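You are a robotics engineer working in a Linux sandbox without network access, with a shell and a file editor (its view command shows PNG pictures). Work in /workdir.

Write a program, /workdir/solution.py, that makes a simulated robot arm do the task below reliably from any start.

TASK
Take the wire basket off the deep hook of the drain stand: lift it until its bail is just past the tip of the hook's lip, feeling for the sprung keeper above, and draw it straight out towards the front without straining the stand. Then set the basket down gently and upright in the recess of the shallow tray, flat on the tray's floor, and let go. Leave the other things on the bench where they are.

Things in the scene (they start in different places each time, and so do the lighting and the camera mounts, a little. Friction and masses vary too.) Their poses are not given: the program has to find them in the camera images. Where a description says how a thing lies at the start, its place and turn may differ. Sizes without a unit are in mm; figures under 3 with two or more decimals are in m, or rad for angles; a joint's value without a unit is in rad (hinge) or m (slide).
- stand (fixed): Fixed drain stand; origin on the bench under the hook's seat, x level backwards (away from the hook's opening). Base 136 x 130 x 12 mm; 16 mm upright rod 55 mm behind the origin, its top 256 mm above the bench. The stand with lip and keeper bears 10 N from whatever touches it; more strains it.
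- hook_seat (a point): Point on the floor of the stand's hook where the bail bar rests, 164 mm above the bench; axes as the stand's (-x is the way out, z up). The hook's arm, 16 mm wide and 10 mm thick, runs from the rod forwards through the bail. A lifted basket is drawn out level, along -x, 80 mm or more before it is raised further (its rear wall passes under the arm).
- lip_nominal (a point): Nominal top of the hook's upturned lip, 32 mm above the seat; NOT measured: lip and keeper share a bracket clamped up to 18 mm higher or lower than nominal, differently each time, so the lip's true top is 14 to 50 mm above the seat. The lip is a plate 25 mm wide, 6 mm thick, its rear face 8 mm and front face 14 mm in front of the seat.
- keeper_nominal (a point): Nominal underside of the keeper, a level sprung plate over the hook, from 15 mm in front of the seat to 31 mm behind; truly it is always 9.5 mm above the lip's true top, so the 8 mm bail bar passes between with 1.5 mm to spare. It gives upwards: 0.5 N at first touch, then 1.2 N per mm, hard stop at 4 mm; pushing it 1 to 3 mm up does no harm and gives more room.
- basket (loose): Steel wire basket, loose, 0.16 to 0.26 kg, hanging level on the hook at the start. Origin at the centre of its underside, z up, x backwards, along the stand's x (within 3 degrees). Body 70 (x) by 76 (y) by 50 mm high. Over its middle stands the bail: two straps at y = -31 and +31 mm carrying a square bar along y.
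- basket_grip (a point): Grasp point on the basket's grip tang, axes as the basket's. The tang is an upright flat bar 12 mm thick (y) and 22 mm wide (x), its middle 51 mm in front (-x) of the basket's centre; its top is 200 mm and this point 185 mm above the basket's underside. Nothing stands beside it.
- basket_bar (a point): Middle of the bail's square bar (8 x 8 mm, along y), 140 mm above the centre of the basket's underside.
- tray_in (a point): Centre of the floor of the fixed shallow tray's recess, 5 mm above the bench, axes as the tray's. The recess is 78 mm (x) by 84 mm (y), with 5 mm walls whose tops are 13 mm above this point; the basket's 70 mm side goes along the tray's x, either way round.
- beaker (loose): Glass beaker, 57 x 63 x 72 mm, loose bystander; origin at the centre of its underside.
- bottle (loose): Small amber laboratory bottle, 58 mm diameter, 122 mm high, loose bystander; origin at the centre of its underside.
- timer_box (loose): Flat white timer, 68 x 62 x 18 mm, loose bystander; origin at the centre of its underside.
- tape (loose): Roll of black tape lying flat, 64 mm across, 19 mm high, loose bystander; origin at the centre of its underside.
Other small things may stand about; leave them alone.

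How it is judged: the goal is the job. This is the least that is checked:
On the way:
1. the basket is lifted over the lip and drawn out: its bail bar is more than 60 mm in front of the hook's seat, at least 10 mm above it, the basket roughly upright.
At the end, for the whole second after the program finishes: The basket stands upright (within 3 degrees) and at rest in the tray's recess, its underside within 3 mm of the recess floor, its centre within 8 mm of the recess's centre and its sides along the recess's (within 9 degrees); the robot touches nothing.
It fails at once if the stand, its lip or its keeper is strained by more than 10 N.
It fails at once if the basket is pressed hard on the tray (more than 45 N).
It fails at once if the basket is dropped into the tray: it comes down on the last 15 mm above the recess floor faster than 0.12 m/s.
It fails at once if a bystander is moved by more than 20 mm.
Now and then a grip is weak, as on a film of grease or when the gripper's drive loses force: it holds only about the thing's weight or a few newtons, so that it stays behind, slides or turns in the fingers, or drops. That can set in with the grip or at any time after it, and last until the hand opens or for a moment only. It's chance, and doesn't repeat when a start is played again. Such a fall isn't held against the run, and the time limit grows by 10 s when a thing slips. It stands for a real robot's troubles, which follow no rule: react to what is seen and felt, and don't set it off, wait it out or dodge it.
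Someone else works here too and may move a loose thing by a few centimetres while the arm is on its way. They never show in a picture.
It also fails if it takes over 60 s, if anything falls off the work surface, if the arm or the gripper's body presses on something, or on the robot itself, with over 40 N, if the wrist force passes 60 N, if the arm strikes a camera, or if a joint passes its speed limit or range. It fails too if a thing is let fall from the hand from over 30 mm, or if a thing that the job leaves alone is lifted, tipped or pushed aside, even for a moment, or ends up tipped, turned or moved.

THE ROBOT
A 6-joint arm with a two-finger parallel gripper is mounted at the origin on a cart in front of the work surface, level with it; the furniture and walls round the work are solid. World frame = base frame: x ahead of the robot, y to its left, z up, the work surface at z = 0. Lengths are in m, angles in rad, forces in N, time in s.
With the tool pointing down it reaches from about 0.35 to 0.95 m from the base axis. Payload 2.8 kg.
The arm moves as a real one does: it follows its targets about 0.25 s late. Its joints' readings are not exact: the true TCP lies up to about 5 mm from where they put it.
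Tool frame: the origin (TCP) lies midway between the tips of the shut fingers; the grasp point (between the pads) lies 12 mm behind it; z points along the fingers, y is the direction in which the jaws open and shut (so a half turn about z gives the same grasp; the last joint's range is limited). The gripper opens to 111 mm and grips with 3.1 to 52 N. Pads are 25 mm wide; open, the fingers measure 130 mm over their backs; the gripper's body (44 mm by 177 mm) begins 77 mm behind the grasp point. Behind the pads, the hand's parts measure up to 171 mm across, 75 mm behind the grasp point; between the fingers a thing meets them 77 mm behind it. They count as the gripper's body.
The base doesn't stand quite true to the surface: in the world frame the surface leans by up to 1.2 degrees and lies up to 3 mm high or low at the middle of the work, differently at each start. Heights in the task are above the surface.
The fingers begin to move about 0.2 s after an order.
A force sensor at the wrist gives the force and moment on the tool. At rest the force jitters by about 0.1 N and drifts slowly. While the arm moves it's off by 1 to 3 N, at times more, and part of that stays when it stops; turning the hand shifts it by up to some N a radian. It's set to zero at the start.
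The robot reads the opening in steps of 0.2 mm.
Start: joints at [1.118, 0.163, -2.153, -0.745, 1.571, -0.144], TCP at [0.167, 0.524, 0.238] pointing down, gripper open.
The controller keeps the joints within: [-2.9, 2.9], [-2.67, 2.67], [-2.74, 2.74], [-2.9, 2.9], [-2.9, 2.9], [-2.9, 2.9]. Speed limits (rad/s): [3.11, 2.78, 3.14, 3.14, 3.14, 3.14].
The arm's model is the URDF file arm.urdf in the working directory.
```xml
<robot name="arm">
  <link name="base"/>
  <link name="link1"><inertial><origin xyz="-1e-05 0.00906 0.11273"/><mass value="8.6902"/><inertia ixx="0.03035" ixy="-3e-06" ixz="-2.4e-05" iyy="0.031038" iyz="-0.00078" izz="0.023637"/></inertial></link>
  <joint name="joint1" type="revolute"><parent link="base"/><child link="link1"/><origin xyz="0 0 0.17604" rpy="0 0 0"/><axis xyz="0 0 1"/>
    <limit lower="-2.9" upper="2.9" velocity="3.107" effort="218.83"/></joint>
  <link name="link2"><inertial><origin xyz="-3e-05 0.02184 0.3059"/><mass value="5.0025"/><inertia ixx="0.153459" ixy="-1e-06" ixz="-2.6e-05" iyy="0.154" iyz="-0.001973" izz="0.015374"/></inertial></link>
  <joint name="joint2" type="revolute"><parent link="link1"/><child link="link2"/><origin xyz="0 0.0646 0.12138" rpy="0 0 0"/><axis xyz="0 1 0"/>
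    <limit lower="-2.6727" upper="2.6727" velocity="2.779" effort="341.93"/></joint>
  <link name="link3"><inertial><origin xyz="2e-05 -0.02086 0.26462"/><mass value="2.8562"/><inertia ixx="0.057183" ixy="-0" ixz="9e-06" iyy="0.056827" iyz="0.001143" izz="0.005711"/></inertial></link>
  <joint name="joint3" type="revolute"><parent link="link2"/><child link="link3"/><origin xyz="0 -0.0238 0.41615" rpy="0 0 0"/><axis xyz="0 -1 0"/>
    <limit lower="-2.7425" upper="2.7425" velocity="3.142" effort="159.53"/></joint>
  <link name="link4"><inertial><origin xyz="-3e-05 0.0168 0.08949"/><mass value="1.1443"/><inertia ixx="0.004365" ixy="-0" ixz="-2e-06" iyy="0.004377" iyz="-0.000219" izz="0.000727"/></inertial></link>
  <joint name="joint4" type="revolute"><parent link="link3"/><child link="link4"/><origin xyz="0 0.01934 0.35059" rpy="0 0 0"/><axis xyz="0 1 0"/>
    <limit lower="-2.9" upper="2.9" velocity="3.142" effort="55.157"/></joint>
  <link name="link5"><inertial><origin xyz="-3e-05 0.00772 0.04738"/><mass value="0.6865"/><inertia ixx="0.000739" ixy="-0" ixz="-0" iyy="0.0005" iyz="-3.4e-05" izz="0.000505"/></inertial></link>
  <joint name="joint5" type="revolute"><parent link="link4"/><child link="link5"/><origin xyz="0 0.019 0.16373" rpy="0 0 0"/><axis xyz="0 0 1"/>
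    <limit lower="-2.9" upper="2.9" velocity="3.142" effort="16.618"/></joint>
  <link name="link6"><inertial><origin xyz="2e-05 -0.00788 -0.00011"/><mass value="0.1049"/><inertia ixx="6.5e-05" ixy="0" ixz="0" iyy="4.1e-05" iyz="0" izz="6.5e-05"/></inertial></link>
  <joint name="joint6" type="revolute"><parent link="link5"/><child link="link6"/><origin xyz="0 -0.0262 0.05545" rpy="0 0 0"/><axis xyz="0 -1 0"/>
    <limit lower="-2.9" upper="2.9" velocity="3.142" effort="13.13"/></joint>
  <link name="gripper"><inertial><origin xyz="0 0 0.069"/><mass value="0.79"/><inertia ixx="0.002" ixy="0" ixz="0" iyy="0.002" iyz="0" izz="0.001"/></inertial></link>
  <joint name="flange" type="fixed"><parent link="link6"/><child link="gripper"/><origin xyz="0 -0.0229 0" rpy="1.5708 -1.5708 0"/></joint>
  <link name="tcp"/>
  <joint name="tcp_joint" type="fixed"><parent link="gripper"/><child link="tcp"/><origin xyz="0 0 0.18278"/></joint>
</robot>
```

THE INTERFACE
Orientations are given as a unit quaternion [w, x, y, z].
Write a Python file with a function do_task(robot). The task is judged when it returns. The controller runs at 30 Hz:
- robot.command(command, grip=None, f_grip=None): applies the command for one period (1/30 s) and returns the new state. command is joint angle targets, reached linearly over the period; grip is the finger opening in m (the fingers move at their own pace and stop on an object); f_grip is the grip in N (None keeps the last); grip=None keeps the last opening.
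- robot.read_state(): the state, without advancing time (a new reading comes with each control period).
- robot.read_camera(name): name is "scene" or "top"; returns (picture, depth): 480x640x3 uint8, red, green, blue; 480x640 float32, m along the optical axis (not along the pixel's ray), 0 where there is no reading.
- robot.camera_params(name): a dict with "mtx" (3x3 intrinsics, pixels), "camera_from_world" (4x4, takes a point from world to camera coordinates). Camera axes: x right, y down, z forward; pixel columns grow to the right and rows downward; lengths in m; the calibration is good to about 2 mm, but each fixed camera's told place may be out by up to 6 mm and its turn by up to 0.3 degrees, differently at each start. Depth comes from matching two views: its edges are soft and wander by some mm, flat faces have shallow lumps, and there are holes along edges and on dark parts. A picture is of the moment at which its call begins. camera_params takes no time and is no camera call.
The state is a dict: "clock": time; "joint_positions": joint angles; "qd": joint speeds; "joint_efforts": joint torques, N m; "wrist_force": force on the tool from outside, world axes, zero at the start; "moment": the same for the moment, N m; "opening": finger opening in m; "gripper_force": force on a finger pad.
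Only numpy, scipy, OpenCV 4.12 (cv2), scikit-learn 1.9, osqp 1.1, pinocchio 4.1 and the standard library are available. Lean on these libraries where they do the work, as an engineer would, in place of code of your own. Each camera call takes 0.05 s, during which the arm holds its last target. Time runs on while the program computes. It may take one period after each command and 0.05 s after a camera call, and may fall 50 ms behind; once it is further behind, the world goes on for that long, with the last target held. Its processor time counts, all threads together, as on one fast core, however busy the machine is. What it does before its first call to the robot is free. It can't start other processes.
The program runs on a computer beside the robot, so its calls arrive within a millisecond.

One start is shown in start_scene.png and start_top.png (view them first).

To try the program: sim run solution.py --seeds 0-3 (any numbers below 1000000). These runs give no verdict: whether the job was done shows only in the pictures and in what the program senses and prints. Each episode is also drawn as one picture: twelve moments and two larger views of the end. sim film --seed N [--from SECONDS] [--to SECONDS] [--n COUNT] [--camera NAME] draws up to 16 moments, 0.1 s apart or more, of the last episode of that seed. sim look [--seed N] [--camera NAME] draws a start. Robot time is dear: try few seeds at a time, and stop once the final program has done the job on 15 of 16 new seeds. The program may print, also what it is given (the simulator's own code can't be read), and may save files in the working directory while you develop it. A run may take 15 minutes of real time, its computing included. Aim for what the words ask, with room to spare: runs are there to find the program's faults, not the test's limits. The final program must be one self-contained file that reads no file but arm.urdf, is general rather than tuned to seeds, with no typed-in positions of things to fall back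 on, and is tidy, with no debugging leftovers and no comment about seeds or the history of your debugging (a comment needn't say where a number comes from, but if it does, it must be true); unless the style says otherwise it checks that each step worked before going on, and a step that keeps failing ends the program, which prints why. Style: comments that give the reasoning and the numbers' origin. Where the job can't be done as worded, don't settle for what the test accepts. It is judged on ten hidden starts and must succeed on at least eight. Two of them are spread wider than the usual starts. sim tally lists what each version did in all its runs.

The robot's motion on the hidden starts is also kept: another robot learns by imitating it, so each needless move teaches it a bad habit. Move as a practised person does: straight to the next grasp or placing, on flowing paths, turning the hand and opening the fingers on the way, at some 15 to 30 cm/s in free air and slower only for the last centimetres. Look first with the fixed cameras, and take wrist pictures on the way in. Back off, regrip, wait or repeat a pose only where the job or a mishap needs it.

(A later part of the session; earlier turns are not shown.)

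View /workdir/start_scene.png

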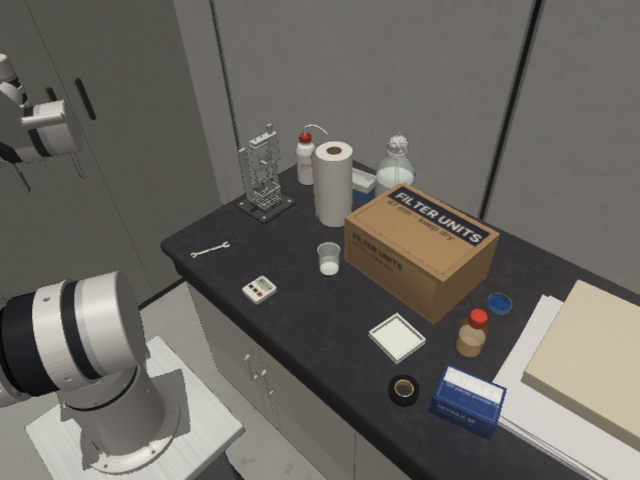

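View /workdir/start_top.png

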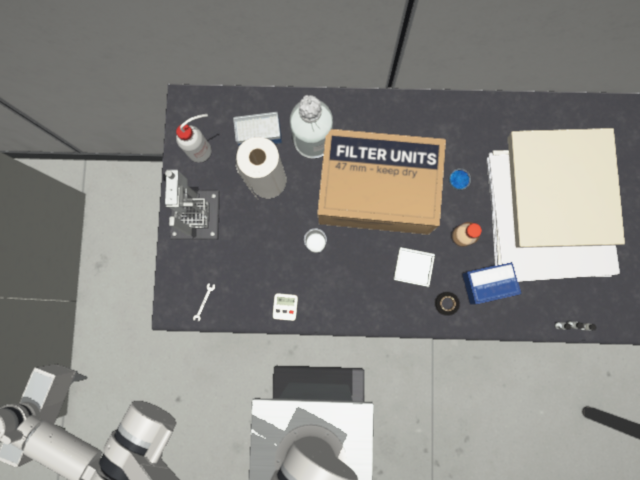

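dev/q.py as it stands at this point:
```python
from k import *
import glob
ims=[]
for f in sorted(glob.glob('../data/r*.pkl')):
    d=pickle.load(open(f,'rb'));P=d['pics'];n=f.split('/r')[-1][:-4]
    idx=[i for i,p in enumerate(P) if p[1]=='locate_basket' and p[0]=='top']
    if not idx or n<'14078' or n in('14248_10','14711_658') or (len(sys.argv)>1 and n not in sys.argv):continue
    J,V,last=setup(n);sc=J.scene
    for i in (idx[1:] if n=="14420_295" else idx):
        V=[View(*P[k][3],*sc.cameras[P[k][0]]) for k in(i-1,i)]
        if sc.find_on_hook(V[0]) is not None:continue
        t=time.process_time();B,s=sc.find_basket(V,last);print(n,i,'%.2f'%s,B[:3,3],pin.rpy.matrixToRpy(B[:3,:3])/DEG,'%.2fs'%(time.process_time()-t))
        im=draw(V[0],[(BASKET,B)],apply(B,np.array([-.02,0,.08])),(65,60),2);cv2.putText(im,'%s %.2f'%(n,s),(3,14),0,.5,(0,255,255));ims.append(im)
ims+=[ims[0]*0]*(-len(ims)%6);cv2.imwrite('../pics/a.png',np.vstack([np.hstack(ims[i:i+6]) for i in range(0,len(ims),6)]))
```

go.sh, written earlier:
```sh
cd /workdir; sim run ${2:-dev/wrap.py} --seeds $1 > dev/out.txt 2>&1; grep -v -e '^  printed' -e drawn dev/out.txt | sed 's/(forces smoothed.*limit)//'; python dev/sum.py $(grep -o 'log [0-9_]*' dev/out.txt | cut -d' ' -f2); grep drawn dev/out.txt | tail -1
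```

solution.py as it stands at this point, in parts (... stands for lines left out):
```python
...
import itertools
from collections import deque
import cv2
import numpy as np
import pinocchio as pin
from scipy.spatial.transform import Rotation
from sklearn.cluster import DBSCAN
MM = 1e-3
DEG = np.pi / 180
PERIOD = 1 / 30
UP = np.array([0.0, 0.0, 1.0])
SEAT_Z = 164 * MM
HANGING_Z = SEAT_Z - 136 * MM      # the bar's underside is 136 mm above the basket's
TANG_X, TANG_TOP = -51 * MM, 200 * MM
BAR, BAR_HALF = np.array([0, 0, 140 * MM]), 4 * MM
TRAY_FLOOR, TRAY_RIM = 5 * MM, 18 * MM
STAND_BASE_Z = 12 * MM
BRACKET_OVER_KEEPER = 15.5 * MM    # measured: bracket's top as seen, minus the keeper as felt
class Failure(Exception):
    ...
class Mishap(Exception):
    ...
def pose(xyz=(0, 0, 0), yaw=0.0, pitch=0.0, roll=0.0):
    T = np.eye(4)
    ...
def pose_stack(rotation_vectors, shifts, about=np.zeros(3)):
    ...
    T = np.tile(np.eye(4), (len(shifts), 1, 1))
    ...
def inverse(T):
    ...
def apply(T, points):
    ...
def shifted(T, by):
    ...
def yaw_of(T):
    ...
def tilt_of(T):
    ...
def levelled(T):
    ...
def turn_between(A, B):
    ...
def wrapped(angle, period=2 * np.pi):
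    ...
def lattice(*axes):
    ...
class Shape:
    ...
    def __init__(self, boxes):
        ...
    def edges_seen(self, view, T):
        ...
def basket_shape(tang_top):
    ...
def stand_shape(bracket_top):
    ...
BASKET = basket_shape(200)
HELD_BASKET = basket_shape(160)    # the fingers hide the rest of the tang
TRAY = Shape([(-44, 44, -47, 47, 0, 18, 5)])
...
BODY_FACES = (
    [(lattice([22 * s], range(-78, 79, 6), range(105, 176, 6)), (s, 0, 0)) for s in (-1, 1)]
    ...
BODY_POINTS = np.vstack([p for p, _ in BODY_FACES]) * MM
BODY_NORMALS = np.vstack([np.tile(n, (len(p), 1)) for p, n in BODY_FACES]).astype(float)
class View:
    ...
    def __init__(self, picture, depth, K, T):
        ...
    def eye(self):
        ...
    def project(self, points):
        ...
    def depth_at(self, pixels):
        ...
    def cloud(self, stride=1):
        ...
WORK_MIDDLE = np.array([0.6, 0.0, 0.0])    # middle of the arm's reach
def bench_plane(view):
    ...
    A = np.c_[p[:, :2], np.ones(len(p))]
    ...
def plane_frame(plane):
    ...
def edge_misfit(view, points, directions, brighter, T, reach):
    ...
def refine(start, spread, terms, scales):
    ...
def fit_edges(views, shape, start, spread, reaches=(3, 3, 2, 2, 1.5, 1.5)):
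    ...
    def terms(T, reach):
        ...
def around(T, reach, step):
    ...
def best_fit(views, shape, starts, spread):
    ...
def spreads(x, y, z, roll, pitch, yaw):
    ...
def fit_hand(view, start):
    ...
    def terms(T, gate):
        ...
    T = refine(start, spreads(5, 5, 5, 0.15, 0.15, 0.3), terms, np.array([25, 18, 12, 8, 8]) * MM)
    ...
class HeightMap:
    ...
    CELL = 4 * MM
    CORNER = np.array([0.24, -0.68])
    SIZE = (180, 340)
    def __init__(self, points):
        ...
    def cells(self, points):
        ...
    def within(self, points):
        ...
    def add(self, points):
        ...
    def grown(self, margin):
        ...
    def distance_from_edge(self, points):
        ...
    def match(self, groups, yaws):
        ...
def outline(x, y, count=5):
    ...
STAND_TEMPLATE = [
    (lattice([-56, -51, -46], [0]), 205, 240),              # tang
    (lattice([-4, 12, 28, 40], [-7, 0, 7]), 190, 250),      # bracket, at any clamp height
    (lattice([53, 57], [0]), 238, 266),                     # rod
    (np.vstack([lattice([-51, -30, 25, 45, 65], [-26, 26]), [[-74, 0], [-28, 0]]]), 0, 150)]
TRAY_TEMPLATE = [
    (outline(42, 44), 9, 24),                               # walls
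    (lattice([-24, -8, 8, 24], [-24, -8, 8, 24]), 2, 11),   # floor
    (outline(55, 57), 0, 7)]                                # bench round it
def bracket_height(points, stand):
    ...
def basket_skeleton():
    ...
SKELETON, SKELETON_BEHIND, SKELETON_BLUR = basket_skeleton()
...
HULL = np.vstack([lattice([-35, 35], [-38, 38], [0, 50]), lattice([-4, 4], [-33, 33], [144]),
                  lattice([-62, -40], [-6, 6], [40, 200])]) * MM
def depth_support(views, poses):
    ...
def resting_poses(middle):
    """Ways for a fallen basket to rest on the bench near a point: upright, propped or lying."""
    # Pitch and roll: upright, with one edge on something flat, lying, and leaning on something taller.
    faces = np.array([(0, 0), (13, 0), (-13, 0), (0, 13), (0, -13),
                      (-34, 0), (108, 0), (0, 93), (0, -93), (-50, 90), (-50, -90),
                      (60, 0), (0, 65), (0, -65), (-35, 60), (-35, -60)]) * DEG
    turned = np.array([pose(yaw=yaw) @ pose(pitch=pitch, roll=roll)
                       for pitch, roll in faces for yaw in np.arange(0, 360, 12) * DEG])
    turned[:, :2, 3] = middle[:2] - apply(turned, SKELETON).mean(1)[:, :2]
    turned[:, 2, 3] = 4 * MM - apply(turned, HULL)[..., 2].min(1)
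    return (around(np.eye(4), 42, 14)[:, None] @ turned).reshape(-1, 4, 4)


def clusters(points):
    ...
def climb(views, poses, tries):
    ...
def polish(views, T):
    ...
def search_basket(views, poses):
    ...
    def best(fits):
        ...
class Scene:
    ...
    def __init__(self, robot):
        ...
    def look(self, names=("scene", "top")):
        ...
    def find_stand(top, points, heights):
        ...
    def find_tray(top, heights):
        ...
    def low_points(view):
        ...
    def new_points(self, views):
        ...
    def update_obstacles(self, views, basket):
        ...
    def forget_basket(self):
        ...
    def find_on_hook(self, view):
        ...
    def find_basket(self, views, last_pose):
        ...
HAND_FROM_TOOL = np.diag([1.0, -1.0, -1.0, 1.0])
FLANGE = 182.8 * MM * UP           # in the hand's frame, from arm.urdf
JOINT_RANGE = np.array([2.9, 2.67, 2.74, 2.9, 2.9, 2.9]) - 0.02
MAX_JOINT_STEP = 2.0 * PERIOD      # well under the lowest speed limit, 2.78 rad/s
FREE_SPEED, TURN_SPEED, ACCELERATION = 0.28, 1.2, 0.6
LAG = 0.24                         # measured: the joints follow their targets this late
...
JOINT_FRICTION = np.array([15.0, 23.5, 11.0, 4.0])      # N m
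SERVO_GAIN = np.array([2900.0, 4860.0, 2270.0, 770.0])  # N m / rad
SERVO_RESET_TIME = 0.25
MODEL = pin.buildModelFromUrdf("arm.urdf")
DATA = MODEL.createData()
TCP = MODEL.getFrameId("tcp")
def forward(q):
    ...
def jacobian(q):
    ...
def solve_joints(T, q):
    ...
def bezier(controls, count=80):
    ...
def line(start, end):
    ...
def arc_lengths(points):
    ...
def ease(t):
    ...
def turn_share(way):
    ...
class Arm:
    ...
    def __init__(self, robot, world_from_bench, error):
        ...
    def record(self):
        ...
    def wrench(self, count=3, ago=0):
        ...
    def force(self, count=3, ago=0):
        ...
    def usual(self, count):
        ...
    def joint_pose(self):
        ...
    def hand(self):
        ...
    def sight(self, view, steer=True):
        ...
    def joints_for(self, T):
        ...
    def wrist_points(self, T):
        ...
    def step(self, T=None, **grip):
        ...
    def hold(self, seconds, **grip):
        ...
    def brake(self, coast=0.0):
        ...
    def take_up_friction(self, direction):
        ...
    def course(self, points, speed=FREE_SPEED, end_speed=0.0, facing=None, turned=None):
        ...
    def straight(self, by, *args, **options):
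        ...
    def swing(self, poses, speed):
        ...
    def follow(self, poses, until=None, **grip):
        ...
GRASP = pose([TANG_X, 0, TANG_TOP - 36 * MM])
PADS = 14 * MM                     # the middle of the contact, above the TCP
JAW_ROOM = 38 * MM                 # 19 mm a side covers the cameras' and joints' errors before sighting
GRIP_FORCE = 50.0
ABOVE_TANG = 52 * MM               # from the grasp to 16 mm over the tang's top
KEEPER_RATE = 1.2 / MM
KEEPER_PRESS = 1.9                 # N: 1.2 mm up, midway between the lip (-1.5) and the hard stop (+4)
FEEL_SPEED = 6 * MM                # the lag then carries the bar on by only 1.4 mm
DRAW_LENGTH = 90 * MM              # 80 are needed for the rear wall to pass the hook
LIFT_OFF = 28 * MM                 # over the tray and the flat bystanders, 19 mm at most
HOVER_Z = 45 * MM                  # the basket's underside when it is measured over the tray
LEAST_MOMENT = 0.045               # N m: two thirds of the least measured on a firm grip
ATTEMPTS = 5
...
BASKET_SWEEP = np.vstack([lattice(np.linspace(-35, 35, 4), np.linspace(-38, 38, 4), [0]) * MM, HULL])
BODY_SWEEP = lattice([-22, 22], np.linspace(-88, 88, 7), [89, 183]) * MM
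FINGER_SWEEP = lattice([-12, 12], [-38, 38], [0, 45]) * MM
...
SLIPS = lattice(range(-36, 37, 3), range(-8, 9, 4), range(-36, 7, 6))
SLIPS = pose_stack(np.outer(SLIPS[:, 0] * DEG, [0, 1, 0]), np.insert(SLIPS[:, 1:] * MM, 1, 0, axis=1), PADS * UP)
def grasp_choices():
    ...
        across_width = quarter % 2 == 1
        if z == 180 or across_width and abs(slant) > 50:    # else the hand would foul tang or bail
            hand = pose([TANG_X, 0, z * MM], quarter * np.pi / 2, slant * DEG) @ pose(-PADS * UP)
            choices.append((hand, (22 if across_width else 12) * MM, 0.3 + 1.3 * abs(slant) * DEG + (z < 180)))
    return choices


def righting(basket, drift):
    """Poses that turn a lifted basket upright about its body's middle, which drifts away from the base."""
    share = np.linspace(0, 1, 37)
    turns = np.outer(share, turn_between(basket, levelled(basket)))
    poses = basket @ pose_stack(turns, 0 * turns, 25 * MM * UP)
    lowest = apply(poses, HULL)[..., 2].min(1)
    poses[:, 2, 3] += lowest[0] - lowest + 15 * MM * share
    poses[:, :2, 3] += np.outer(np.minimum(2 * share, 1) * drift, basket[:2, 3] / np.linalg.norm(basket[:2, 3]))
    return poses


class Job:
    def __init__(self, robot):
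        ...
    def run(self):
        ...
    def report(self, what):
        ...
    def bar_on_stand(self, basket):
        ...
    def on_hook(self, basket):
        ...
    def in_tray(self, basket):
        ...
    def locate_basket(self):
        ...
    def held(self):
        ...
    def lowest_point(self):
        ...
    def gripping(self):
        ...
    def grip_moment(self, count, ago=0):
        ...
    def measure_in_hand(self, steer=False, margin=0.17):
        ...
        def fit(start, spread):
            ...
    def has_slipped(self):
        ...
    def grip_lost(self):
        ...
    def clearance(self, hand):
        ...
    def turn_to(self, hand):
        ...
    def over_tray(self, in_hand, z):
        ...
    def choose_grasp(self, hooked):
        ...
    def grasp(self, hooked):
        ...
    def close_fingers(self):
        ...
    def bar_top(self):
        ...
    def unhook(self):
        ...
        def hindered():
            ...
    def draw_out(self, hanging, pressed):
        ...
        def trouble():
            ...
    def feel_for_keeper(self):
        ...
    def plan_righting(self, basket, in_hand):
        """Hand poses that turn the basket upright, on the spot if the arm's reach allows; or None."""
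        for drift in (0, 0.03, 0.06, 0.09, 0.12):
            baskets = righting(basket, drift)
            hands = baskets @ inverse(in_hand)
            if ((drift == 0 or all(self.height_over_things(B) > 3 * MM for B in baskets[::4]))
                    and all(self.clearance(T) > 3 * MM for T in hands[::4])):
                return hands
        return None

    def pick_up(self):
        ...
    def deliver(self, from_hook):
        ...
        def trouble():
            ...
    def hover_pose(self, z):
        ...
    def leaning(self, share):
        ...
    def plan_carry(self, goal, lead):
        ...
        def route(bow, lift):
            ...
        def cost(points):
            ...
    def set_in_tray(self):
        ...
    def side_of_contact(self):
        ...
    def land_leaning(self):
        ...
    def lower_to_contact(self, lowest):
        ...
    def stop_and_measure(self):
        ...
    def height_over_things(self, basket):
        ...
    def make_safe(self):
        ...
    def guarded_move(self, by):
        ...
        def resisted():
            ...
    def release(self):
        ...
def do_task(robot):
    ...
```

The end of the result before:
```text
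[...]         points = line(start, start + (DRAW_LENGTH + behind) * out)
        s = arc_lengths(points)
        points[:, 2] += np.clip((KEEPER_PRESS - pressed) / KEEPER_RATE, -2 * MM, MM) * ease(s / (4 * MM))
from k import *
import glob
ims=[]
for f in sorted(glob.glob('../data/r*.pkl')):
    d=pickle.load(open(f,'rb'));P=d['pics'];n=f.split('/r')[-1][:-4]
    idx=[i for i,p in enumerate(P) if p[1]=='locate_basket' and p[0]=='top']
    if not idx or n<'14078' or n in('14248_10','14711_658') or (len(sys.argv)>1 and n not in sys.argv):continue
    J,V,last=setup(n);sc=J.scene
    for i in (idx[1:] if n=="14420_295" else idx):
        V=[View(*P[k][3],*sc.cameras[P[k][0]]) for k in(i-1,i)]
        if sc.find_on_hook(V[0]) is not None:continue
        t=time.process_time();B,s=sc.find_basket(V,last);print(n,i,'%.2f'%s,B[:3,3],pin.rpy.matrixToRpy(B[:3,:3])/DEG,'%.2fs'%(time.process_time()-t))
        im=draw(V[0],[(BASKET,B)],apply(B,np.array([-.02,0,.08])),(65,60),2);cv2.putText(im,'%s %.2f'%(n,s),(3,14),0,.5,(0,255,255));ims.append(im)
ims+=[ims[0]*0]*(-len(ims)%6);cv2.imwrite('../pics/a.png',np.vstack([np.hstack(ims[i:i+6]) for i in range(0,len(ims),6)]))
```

```bash
cd /workdir && cp solution.py dev/sol_before.py && python - <<'E'
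s=open('solution.py').read()
a="""                      (-34, 0), (108, 0), (0, 93), (0, -93), (-50, 90), (-50, -90),
"""
b="""                      (-34, 0), (-95, 0), (108, 0), (0, 93), (0, -93), (-50, 90), (-50, -90),
"""
assert a in s
open('solution.py','w').write(s.replace(a,b))
E
cd dev && python q.py
```

```text
14155_878 11 1.18 [0.45 0.13 0.  ] [  0.    -0.04 -15.4 ] 0.98s
14246_8 11 1.02 [0.36 0.12 0.  ] [ 0.29 -0.04 26.69] 0.89s
14260_7 11 0.95 [ 0.4   0.01 -0.  ] [ -0.13  -0.41 -49.08] 1.23s
14318_129 10 0.93 [0.44 0.3  0.04] [-92.18   3.63  47.1 ] 1.08s
14321_130 10 0.65 [ 0.35 -0.07  0.06] [ 93.41 -46.02 166.58] 1.12s
14321_130 12 0.76 [0.27 0.04 0.06] [ 48.12 -86.93 116.07] 0.75s
14323_133 10 1.28 [ 0.4  -0.18  0.04] [ 90.48  -0.36 -25.05] 1.10s
14413_298 9 1.29 [ 0.4  -0.18  0.04] [ 90.43  -0.45 -25.06] 1.20s
14415_299 16 1.32 [ 0.4  -0.11  0.04] [ 90.5   -0.46 -47.76] 0.82s
14420_295 22 0.66 [ 0.51 -0.22 -0.  ] [  0.21   0.05 -21.86] 1.17s
14420_295 24 0.95 [ 0.51 -0.22  0.01] [  0.08  -0.31 -24.47] 1.02s
14420_300 9 1.23 [ 0.36 -0.13  0.04] [  90.15   -0.93 -115.24] 0.91s
14518_436 9 1.36 [ 0.39 -0.07  0.04] [ 90.53  -0.11 -22.86] 1.14s
14573_474 14 0.66 [ 0.51 -0.2   0.01] [  1.83 -11.58  11.02] 1.14s
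14573_474 16 1.10 [ 0.51 -0.2   0.01] [  0.1  -11.15  11.16] 0.75s
14913_959 9 0.78 [0.48 0.17 0.01] [ -0.75 -11.94  14.45] 1.18s
14913_959 11 1.07 [0.48 0.17 0.01] [ -0.31 -11.83  15.47] 0.78s
14947_993 9 1.33 [ 0.39 -0.08  0.04] [ 90.71   0.33 -19.25] 1.27s
14947_993 15 0.79 [ 0.39 -0.08  0.04] [ 92.21   0.44 -19.62] 1.08s
14947_993 17 1.28 [ 0.39 -0.08  0.04] [ 90.4    0.03 -19.63] 1.00s
15099_160 9 0.78 [0.48 0.17 0.01] [ -0.75 -11.94  14.45] 1.18s
15099_160 11 1.11 [0.48 0.17 0.01] [ -0.34 -11.84  15.7 ] 0.74s
15126_196 9 1.38 [0.52 0.21 0.04] [  2.99 -71.37  -4.46] 0.90s
15126_196 11 1.08 [0.52 0.21 0.04] [  3.03 -71.06  -4.04] 0.76s
```

View /workdir/pics/a.png

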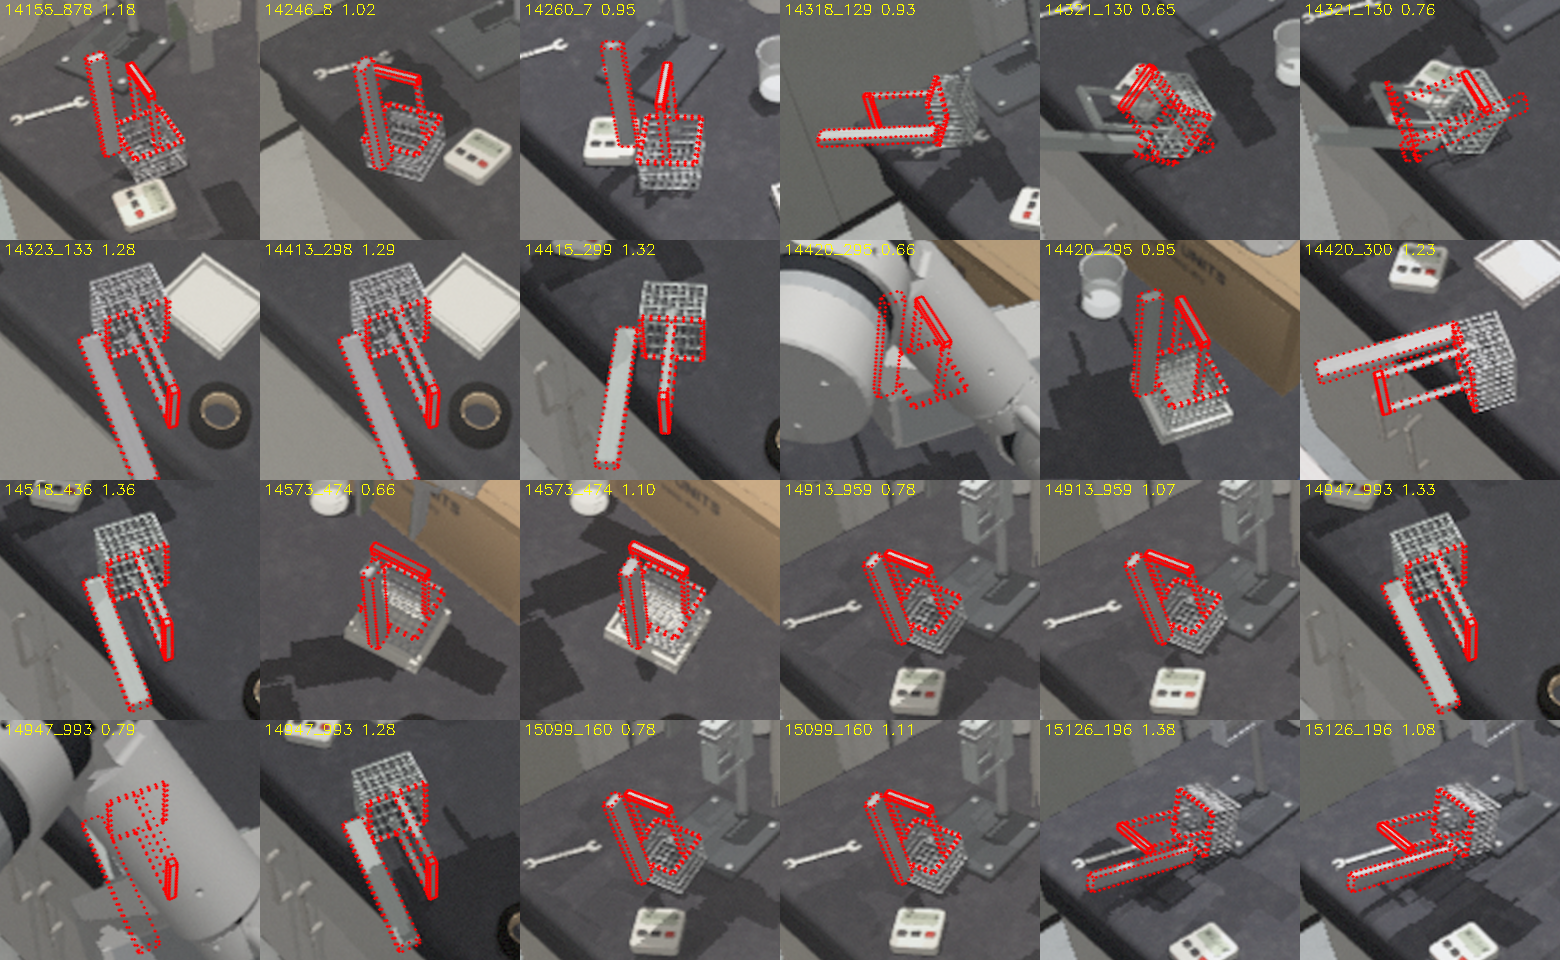

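```bash
cd /workdir && python - <<'E'
s=open('solution.py').read()
a="""                      (-34, 0), (-95, 0), (108, 0), (0, 93), (0, -93), (-50, 90), (-50, -90),
                      (60, 0), (0, 65),"""
b="""                      (-56, 0), (-90, 0), (108, 0), (0, 93), (0, -93), (-50, 90), (-50, -90),
                      (-34, 0), (60, 0), (0, 65),"""
assert a in s
open('solution.py','w').write(s.replace(a,b))
E
cd dev && python q.py; cat fault.json; cd ..; bash dev/go.sh 24 dev/fault.py
```

```text
14155_878 11 1.18 [0.45 0.13 0.  ] [  0.    -0.04 -15.4 ] 1.02s
14246_8 11 1.02 [0.36 0.12 0.  ] [ 0.29 -0.04 26.69] 0.98s
14260_7 11 0.95 [ 0.4   0.01 -0.  ] [ -0.13  -0.41 -49.08] 1.30s
14318_129 10 0.93 [0.44 0.3  0.04] [-92.18   3.63  47.1 ] 1.23s
14321_130 10 0.83 [0.41 0.   0.03] [  2.09 -56.05 -16.78] 1.17s
14321_130 12 1.22 [0.41 0.   0.03] [  0.97 -55.84 -16.06] 0.81s
14323_133 10 1.28 [ 0.4  -0.18  0.04] [ 90.48  -0.36 -25.05] 1.24s
14413_298 9 1.29 [ 0.4  -0.18  0.04] [ 90.43  -0.45 -25.06] 1.29s
14415_299 16 1.32 [ 0.4  -0.11  0.04] [ 90.5   -0.46 -47.76] 0.89s
14420_295 22 0.66 [ 0.51 -0.22 -0.  ] [  0.21   0.05 -21.86] 1.24s
14420_295 24 0.95 [ 0.51 -0.22  0.01] [  0.08  -0.31 -24.47] 1.13s
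14420_300 9 1.23 [ 0.36 -0.13  0.04] [  90.15   -0.93 -115.24] 0.95s
14518_436 9 1.36 [ 0.39 -0.07  0.04] [ 90.53  -0.11 -22.86] 1.28s
14573_474 14 0.67 [ 0.5  -0.2   0.02] [  1.03 -11.65  12.51] 1.22s
14573_474 16 1.10 [ 0.51 -0.2   0.01] [  0.1  -11.15  11.16] 0.82s
14913_959 9 0.78 [0.48 0.17 0.01] [ -0.7  -11.95  14.43] 1.24s
14913_959 11 1.07 [0.48 0.17 0.01] [ -0.31 -11.83  15.47] 0.79s
14947_993 9 1.33 [ 0.39 -0.08  0.04] [ 90.71   0.33 -19.25] 1.17s
14947_993 15 0.79 [ 0.39 -0.08  0.04] [ 92.21   0.44 -19.62] 1.10s
14947_993 17 1.28 [ 0.39 -0.08  0.04] [ 90.4    0.03 -19.63] 1.01s
15099_160 9 0.78 [0.48 0.17 0.01] [ -0.7  -11.95  14.43] 1.27s
15099_160 11 1.11 [0.48 0.17 0.01] [ -0.34 -11.84  15.7 ] 0.82s
15126_196 9 1.38 [0.52 0.21 0.04] [  3.   -71.38  -4.47] 0.96s
15126_196 11 1.09 [0.52 0.21 0.04] [  2.01 -71.08  -2.94] 0.82s
["draw_out",1.05,0.017,0.5]
seed 24: ran (12.58 s, 1.18 s of it while the program computed)
  peaks : {'wrist_N': 4.28, 'joint_speed': 0.2}
    8.6 s: the basket did not come out freely
    Stopped: the basket's tang cannot be reached
    final (mm) [206.7 349.4  26.9] tilt 56.3 yaw -10.2 | stand [0.57 0.23] 6 keeper 214 tray [ 0.4  -0.16] 15
    log 15258_386
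1 run
15258_386 close: up push 0.2 side 1.1 | keeper+draw: down 2.2 side 1.2 | land 3.2 T 10.3 pics 10
seed 24 drawn, picture: /workdir/pics/film_54_24.png
```

```bash
cd /workdir/dev && cat k.py; cat > r2.py <<'E'
from k import *
n=sys.argv[1]
d=pickle.load(open(f'../data/r{n}.pkl','rb'));P=d['pics']
J,V,last=setup(n);sc=J.scene
i=[i for i,p in enumerate(P) if p[1]=='locate_basket' and p[0]=='top'][-1]
V=[View(*P[k][3],*sc.cameras[P[k][0]]) for k in(i-1,i)]
B,s=sc.find_basket(V,last);print(s,B[:3,3],pin.rpy.matrixToRpy(B[:3,:3])/DEG)
J.basket=B
for on,th,h in grasp_choices():
    hand=B@on
    if tilt_of(hand)>=60*DEG: continue
    q=J.arm.joints_for(hand)
    print(on[:3,3].round(3),'th',th,'tilt %.0f'%(tilt_of(hand)/DEG),hand[:3,3].round(2),'ik',q is not None,'clr %.3f'%J.clearance(hand),end=' ')
    if q is not None and J.clearance(hand)>0.003:
        print(J.plan_righting(shifted(B,LIFT_OFF*UP),inverse(hand)@B) is not None,end='')
    print()
E
python r2.py 15258_386
```

View /workdir/pics/film_54_24.png

```text
import sys,pickle,numpy as np,cv2,time;sys.path.insert(0,'/workdir')
import solution as S
from solution import *
from t1 import draw
np.set_printoptions(precision=2,suppress=True,linewidth=220)
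class Replay:
    def __init__(s,d):s.d=d;s.i=0
    def camera_params(s,n):return s.d['par'][n]
    def read_camera(s,n):
        s.i+=1;assert s.d['pics'][s.i-1][0]==n;return s.d['pics'][s.i-1][3]
    def read_state(s):return s.d['pics'][0][2]
def setup(n):
    d=pickle.load(open(f'/workdir/data/r{n}.pkl','rb'));J=Job(Replay(d));sc=J.scene;P=d['pics']
    i=[i for i,p in enumerate(P) if p[1]=='grasp' and p[0]=='top'][0]
    V=lambda i:[View(*P[k][3],*sc.cameras[P[k][0]]) for k in(i-1,i)]
    sc.update_obstacles(V(i),J.basket)
    i=[i for i,p in enumerate(P) if p[1]=='locate_basket' and p[0]=='top'][-1]
    l=[l for l in d['log'] if l['clock']<=P[i][2]['clock']];last=[x for x in l if x['in_hand'] is not None][-1]
    J.arm.q=l[-1]['joint_positions'];J.arm.target=l[-1]['target'];J.arm.error_applied=l[-1]['err']
    return J,V(i),last['target']@last['in_hand']
if __name__=='__main__':
  ims=[]
  for n in sys.argv[1:]:
    J,V,last=setup(n);t=time.process_time();B,s=J.scene.find_basket(V,last);print(n,'%.2f'%s,B[:3,3],pin.rpy.matrixToRpy(B[:3,:3])/DEG,'%.2fs'%(time.process_time()-t))
    c=apply(B,np.array([-.02,0,.08]));ims.append(np.vstack([draw(v,[(BASKET,B)],c,(80,70),3) for v in V]))
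    for G,th,h in grasp_choices():
        H=B@G
        if tilt_of(H)<65*DEG:print('   tilt %.0f'%(tilt_of(H)/DEG),th,'%.2f'%h,'clear %.3f'%J.clearance(H),'upright %.3f'%J.clearance(shifted(levelled(B),.06*UP)@G))
  cv2.imwrite('../pics/a.png',np.hstack(ims))
  for n in sys.argv[1:]:
    J,V,last=setup(n);J.basket,s=J.scene.find_basket(V,last)
    for G,th,h in grasp_choices():
        H=J.basket@G
        if tilt_of(H)<60*DEG:
            print(n,'%.0f'%(tilt_of(H)/DEG),J.arm.joints_for(H),np.array([J.clearance(T@G) for T in righting(shifted(J.basket,.025*UP))[::6]]))
1.3486542807081219 [0.52 0.23 0.03] [  2.75 -56.22   4.68]
[-0.05  0.    0.16] th 0.012 tilt 56 [0.35 0.21 0.08] ik False clr -inf 
[-0.05  0.    0.16] th 0.012 tilt 56 [0.35 0.21 0.08] ik False clr -inf 
[-0.06  0.    0.17] th 0.012 tilt 21 [0.34 0.21 0.07] ik False clr -inf 
[-0.06  0.    0.17] th 0.012 tilt 6 [0.34 0.21 0.07] ik False clr -inf 
[-0.06  0.    0.17] th 0.012 tilt 9 [0.34 0.21 0.07] ik True clr 0.062 False
[-0.07  0.    0.18] th 0.012 tilt 24 [0.33 0.21 0.07] ik True clr 0.060 False
[-0.07  0.    0.18] th 0.012 tilt 24 [0.33 0.21 0.07] ik False clr -inf 
[-0.06  0.    0.17] th 0.012 tilt 9 [0.34 0.21 0.07] ik False clr -inf 
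[-0.06  0.    0.17] th 0.012 tilt 6 [0.34 0.21 0.07] ik False clr -inf 
[-0.06  0.    0.17] th 0.012 tilt 21 [0.34 0.21 0.07] ik False clr -inf
```

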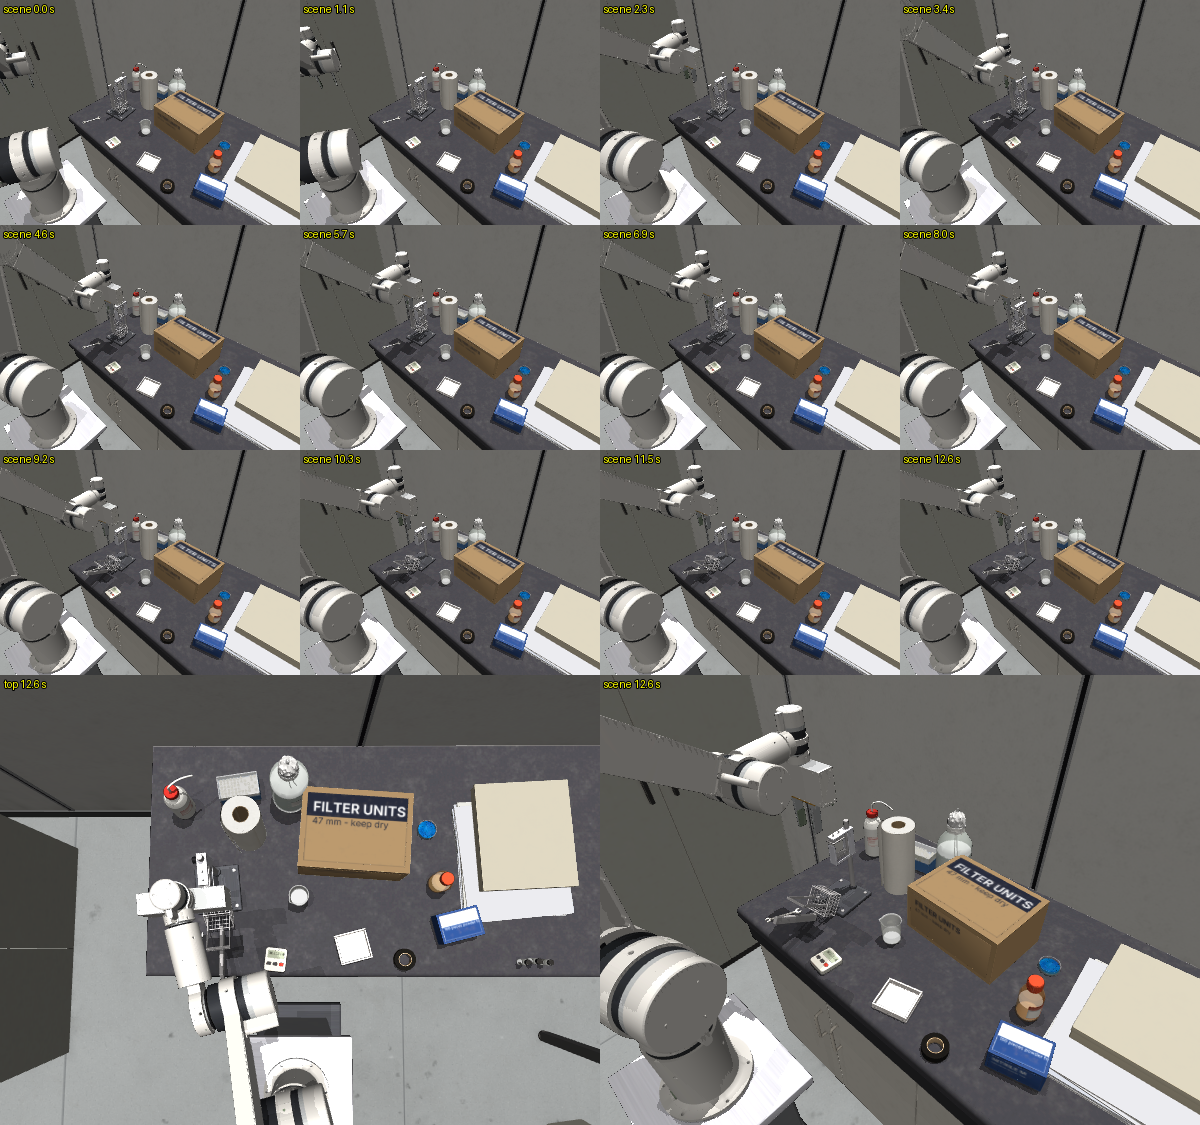

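```bash
cd /workdir && python - <<'E'
s=open('solution.py').read()
def rep(a,b):
    global s
    assert s.count(a)==1,a
    s=s.replace(a,b)
rep('''def righting(basket, drift):
    """Poses that turn a lifted basket upright about its body's middle, which drifts away from the base."""
''','''def righting(basket, outwards, sideways):
    """Poses that turn a lifted basket upright about its body's middle, which drifts as seen from the base."""
''')
rep('''    poses[:, :2, 3] += np.outer(np.minimum(2 * share, 1) * drift, basket[:2, 3] / np.linalg.norm(basket[:2, 3]))
''','''    drift = apply(pose(yaw=np.arctan2(basket[1, 3], basket[0, 3])), np.array([outwards, sideways, 0]))
    poses[:, :3, 3] += np.outer(np.minimum(2 * share, 1), drift)
''')
rep('''        """Hand poses that turn the basket upright, on the spot if the arm's reach allows; or None."""
        for drift in (0, 0.03, 0.06, 0.09, 0.12):
            baskets = righting(basket, drift)
            hands = baskets @ inverse(in_hand)
            if ((drift == 0 or all(''','''        """Hand poses that turn the basket upright, as near the spot as reach and obstacles allow; or None."""
        for drift in sorted(lattice(np.arange(5) * 0.03, np.arange(-2, 3) * 0.08), key=np.linalg.norm):
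            baskets = righting(basket, *drift)
            hands = baskets @ inverse(in_hand)
            if ((not drift.any() or all(''')
open('solution.py','w').write(s)
E
cd dev; cat >> r2.py <<'E'
for on,th,h in grasp_choices():
    hand=B@on
    if tilt_of(hand)<60*DEG and J.arm.joints_for(hand) is not None:
        for dr in lattice([0,.06,.12],[-.16,-.08,0,.08]):
            bs=righting(shifted(B,LIFT_OFF*UP),*dr);print(dr,np.array([J.clearance(T@on) for T in bs[::4]]),'%.3f'%min(J.height_over_things(b) for b in bs[::4]))
t=time.process_time()
try:print(J.choose_grasp(False)[0])
except Exception as e:print(e)
print(time.process_time()-t)
E
python r2.py 15258_386; python r2.py 14321_130
```

```text
1.3486542807081219 [0.52 0.23 0.03] [  2.75 -56.22   4.68]
[-0.05  0.    0.16] th 0.012 tilt 56 [0.35 0.21 0.08] ik False clr -inf 
[-0.05  0.    0.16] th 0.012 tilt 56 [0.35 0.21 0.08] ik False clr -inf 
[-0.06  0.    0.17] th 0.012 tilt 21 [0.34 0.21 0.07] ik False clr -inf 
[-0.06  0.    0.17] th 0.012 tilt 6 [0.34 0.21 0.07] ik False clr -inf 
[-0.06  0.    0.17] th 0.012 tilt 9 [0.34 0.21 0.07] ik True clr 0.062 True
[-0.07  0.    0.18] th 0.012 tilt 24 [0.33 0.21 0.07] ik True clr 0.060 True
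[-0.07  0.    0.18] th 0.012 tilt 24 [0.33 0.21 0.07] ik False clr -inf 
[-0.06  0.    0.17] th 0.012 tilt 9 [0.34 0.21 0.07] ik False clr -inf 
[-0.06  0.    0.17] th 0.012 tilt 6 [0.34 0.21 0.07] ik False clr -inf 
[-0.06  0.    0.17] th 0.012 tilt 21 [0.34 0.21 0.07] ik False clr -inf 
[ 0.   -0.16] [0.09 0.11 0.12 0.14 0.16 0.17 0.18 0.15 0.03 0.02] 0.017
[ 0.   -0.08] [0.09 0.11 0.13 0.14 0.15 0.17 0.07 0.06 0.05 0.02] -0.146
[0. 0.] [ 0.09  0.11  0.12  0.14  0.15  0.06  0.05  0.03  0.01 -0.  ] 0.023
[0.   0.08] [0.09 0.11 0.13 0.14 0.15 0.16 0.17 0.19 0.05 0.04] 0.023
[ 0.06 -0.16] [0.09 0.11 0.13 0.14 0.15 0.17 0.05 0.04 0.03 0.02] -0.135
[ 0.06 -0.08] [ 0.09  0.11  0.12  0.14  0.06  0.07  0.02  0.01  0.   -0.  ] -0.176
[0.06 0.  ] [0.09 0.11 0.12 0.14 0.05 0.05 0.03 0.02 0.   0.  ] -0.188
[0.06 0.08] [0.09 0.11 0.12 0.14 0.16 0.17 0.07 0.06 0.03 0.  ] 0.022
[ 0.12 -0.16] [ 0.09  0.11  0.13  0.07 -0.    0.06  0.05  0.04  0.04 -0.  ] -0.194
[ 0.12 -0.08] [ 0.09  0.11  0.12  0.05 -0.   -0.02 -0.02 -0.03 -0.03 -0.03] -0.214
[0.12 0.  ] [ 0.09  0.1   0.13  0.05  0.03  0.    0.   -0.01 -0.02 -0.02] -0.214
[0.12 0.08] [0.09 0.11 0.12 0.14 0.07 0.11 0.08 0.03 0.03 0.04] -0.146
[ 0.   -0.16] [ 0.09  0.11  0.12  0.14  0.15  0.15  0.11  0.   -0.01 -0.03] 0.017
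[ 0.   -0.08] [ 0.09  0.11  0.12  0.14  0.15  0.04  0.03  0.02 -0.01 -0.03] -0.146
[0. 0.] [ 0.09  0.11  0.12  0.14  0.02  0.02 -0.01 -0.02 -0.04 -0.05] 0.023
[0.   0.08] [ 0.09  0.11  0.13  0.14  0.15  0.16  0.17  0.03  0.01 -0.  ] 0.023
[ 0.06 -0.16] [ 0.09  0.11  0.12  0.04  0.15  0.02  0.01  0.   -0.01 -0.03] -0.135
[ 0.06 -0.08] [ 0.09  0.11  0.12  0.02  0.02  0.01 -0.01 -0.02 -0.02 -0.03] -0.176
[0.06 0.  ] [ 0.09  0.11  0.12  0.02  0.01 -0.   -0.01 -0.02 -0.03 -0.02] -0.188
[0.06 0.08] [ 0.09  0.11  0.12  0.14  0.16  0.04  0.03  0.   -0.01 -0.02] 0.022
[ 0.12 -0.16] [ 0.09  0.11  0.03  0.04 -0.02  0.02  0.01  0.    -inf  -inf] -0.194
[ 0.12 -0.08] [ 0.09  0.1   0.02  0.   -0.02 -0.03 -0.04 -0.03 -0.03  -inf] -0.214
[0.12 0.  ] [ 0.09  0.1   0.02  0.01 -0.   -0.02 -0.02 -0.02 -0.04  -inf] -0.214
[0.12 0.08] [0.09 0.11 0.12 0.05 0.04 0.05 0.01 0.01 0.02 -inf] -0.146
[[ 0.98 -0.12  0.15  0.34]
 [ 0.12  0.99 -0.01  0.21]
 [-0.15  0.03  0.99  0.07]
 [ 0.    0.    0.    1.  ]]
0.039348245000000226
1.2189205692193537 [0.41 0.   0.03] [  0.97 -55.84 -16.06]
[-0.05  0.    0.16] th 0.012 tilt 56 [0.25 0.04 0.08] ik False clr -inf 
[-0.05  0.    0.16] th 0.012 tilt 56 [0.25 0.04 0.08] ik False clr -inf 
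[-0.06  0.    0.17] th 0.012 tilt 21 [0.24 0.05 0.08] ik False clr -inf 
[-0.06  0.    0.17] th 0.012 tilt 6 [0.24 0.05 0.08] ik False clr -inf 
[-0.06  0.    0.17] th 0.012 tilt 9 [0.23 0.05 0.08] ik False clr -inf 
[-0.07  0.    0.18] th 0.012 tilt 24 [0.23 0.05 0.08] ik False clr -inf 
[-0.07  0.    0.18] th 0.012 tilt 24 [0.23 0.05 0.08] ik False clr -inf 
[-0.06  0.    0.17] th 0.012 tilt 9 [0.23 0.05 0.08] ik False clr -inf 
[-0.06  0.    0.17] th 0.012 tilt 6 [0.24 0.05 0.08] ik False clr -inf 
[-0.06  0.    0.17] th 0.012 tilt 21 [0.24 0.05 0.08] ik False clr -inf 
the basket's tang cannot be reached
0.03361395900000019
```

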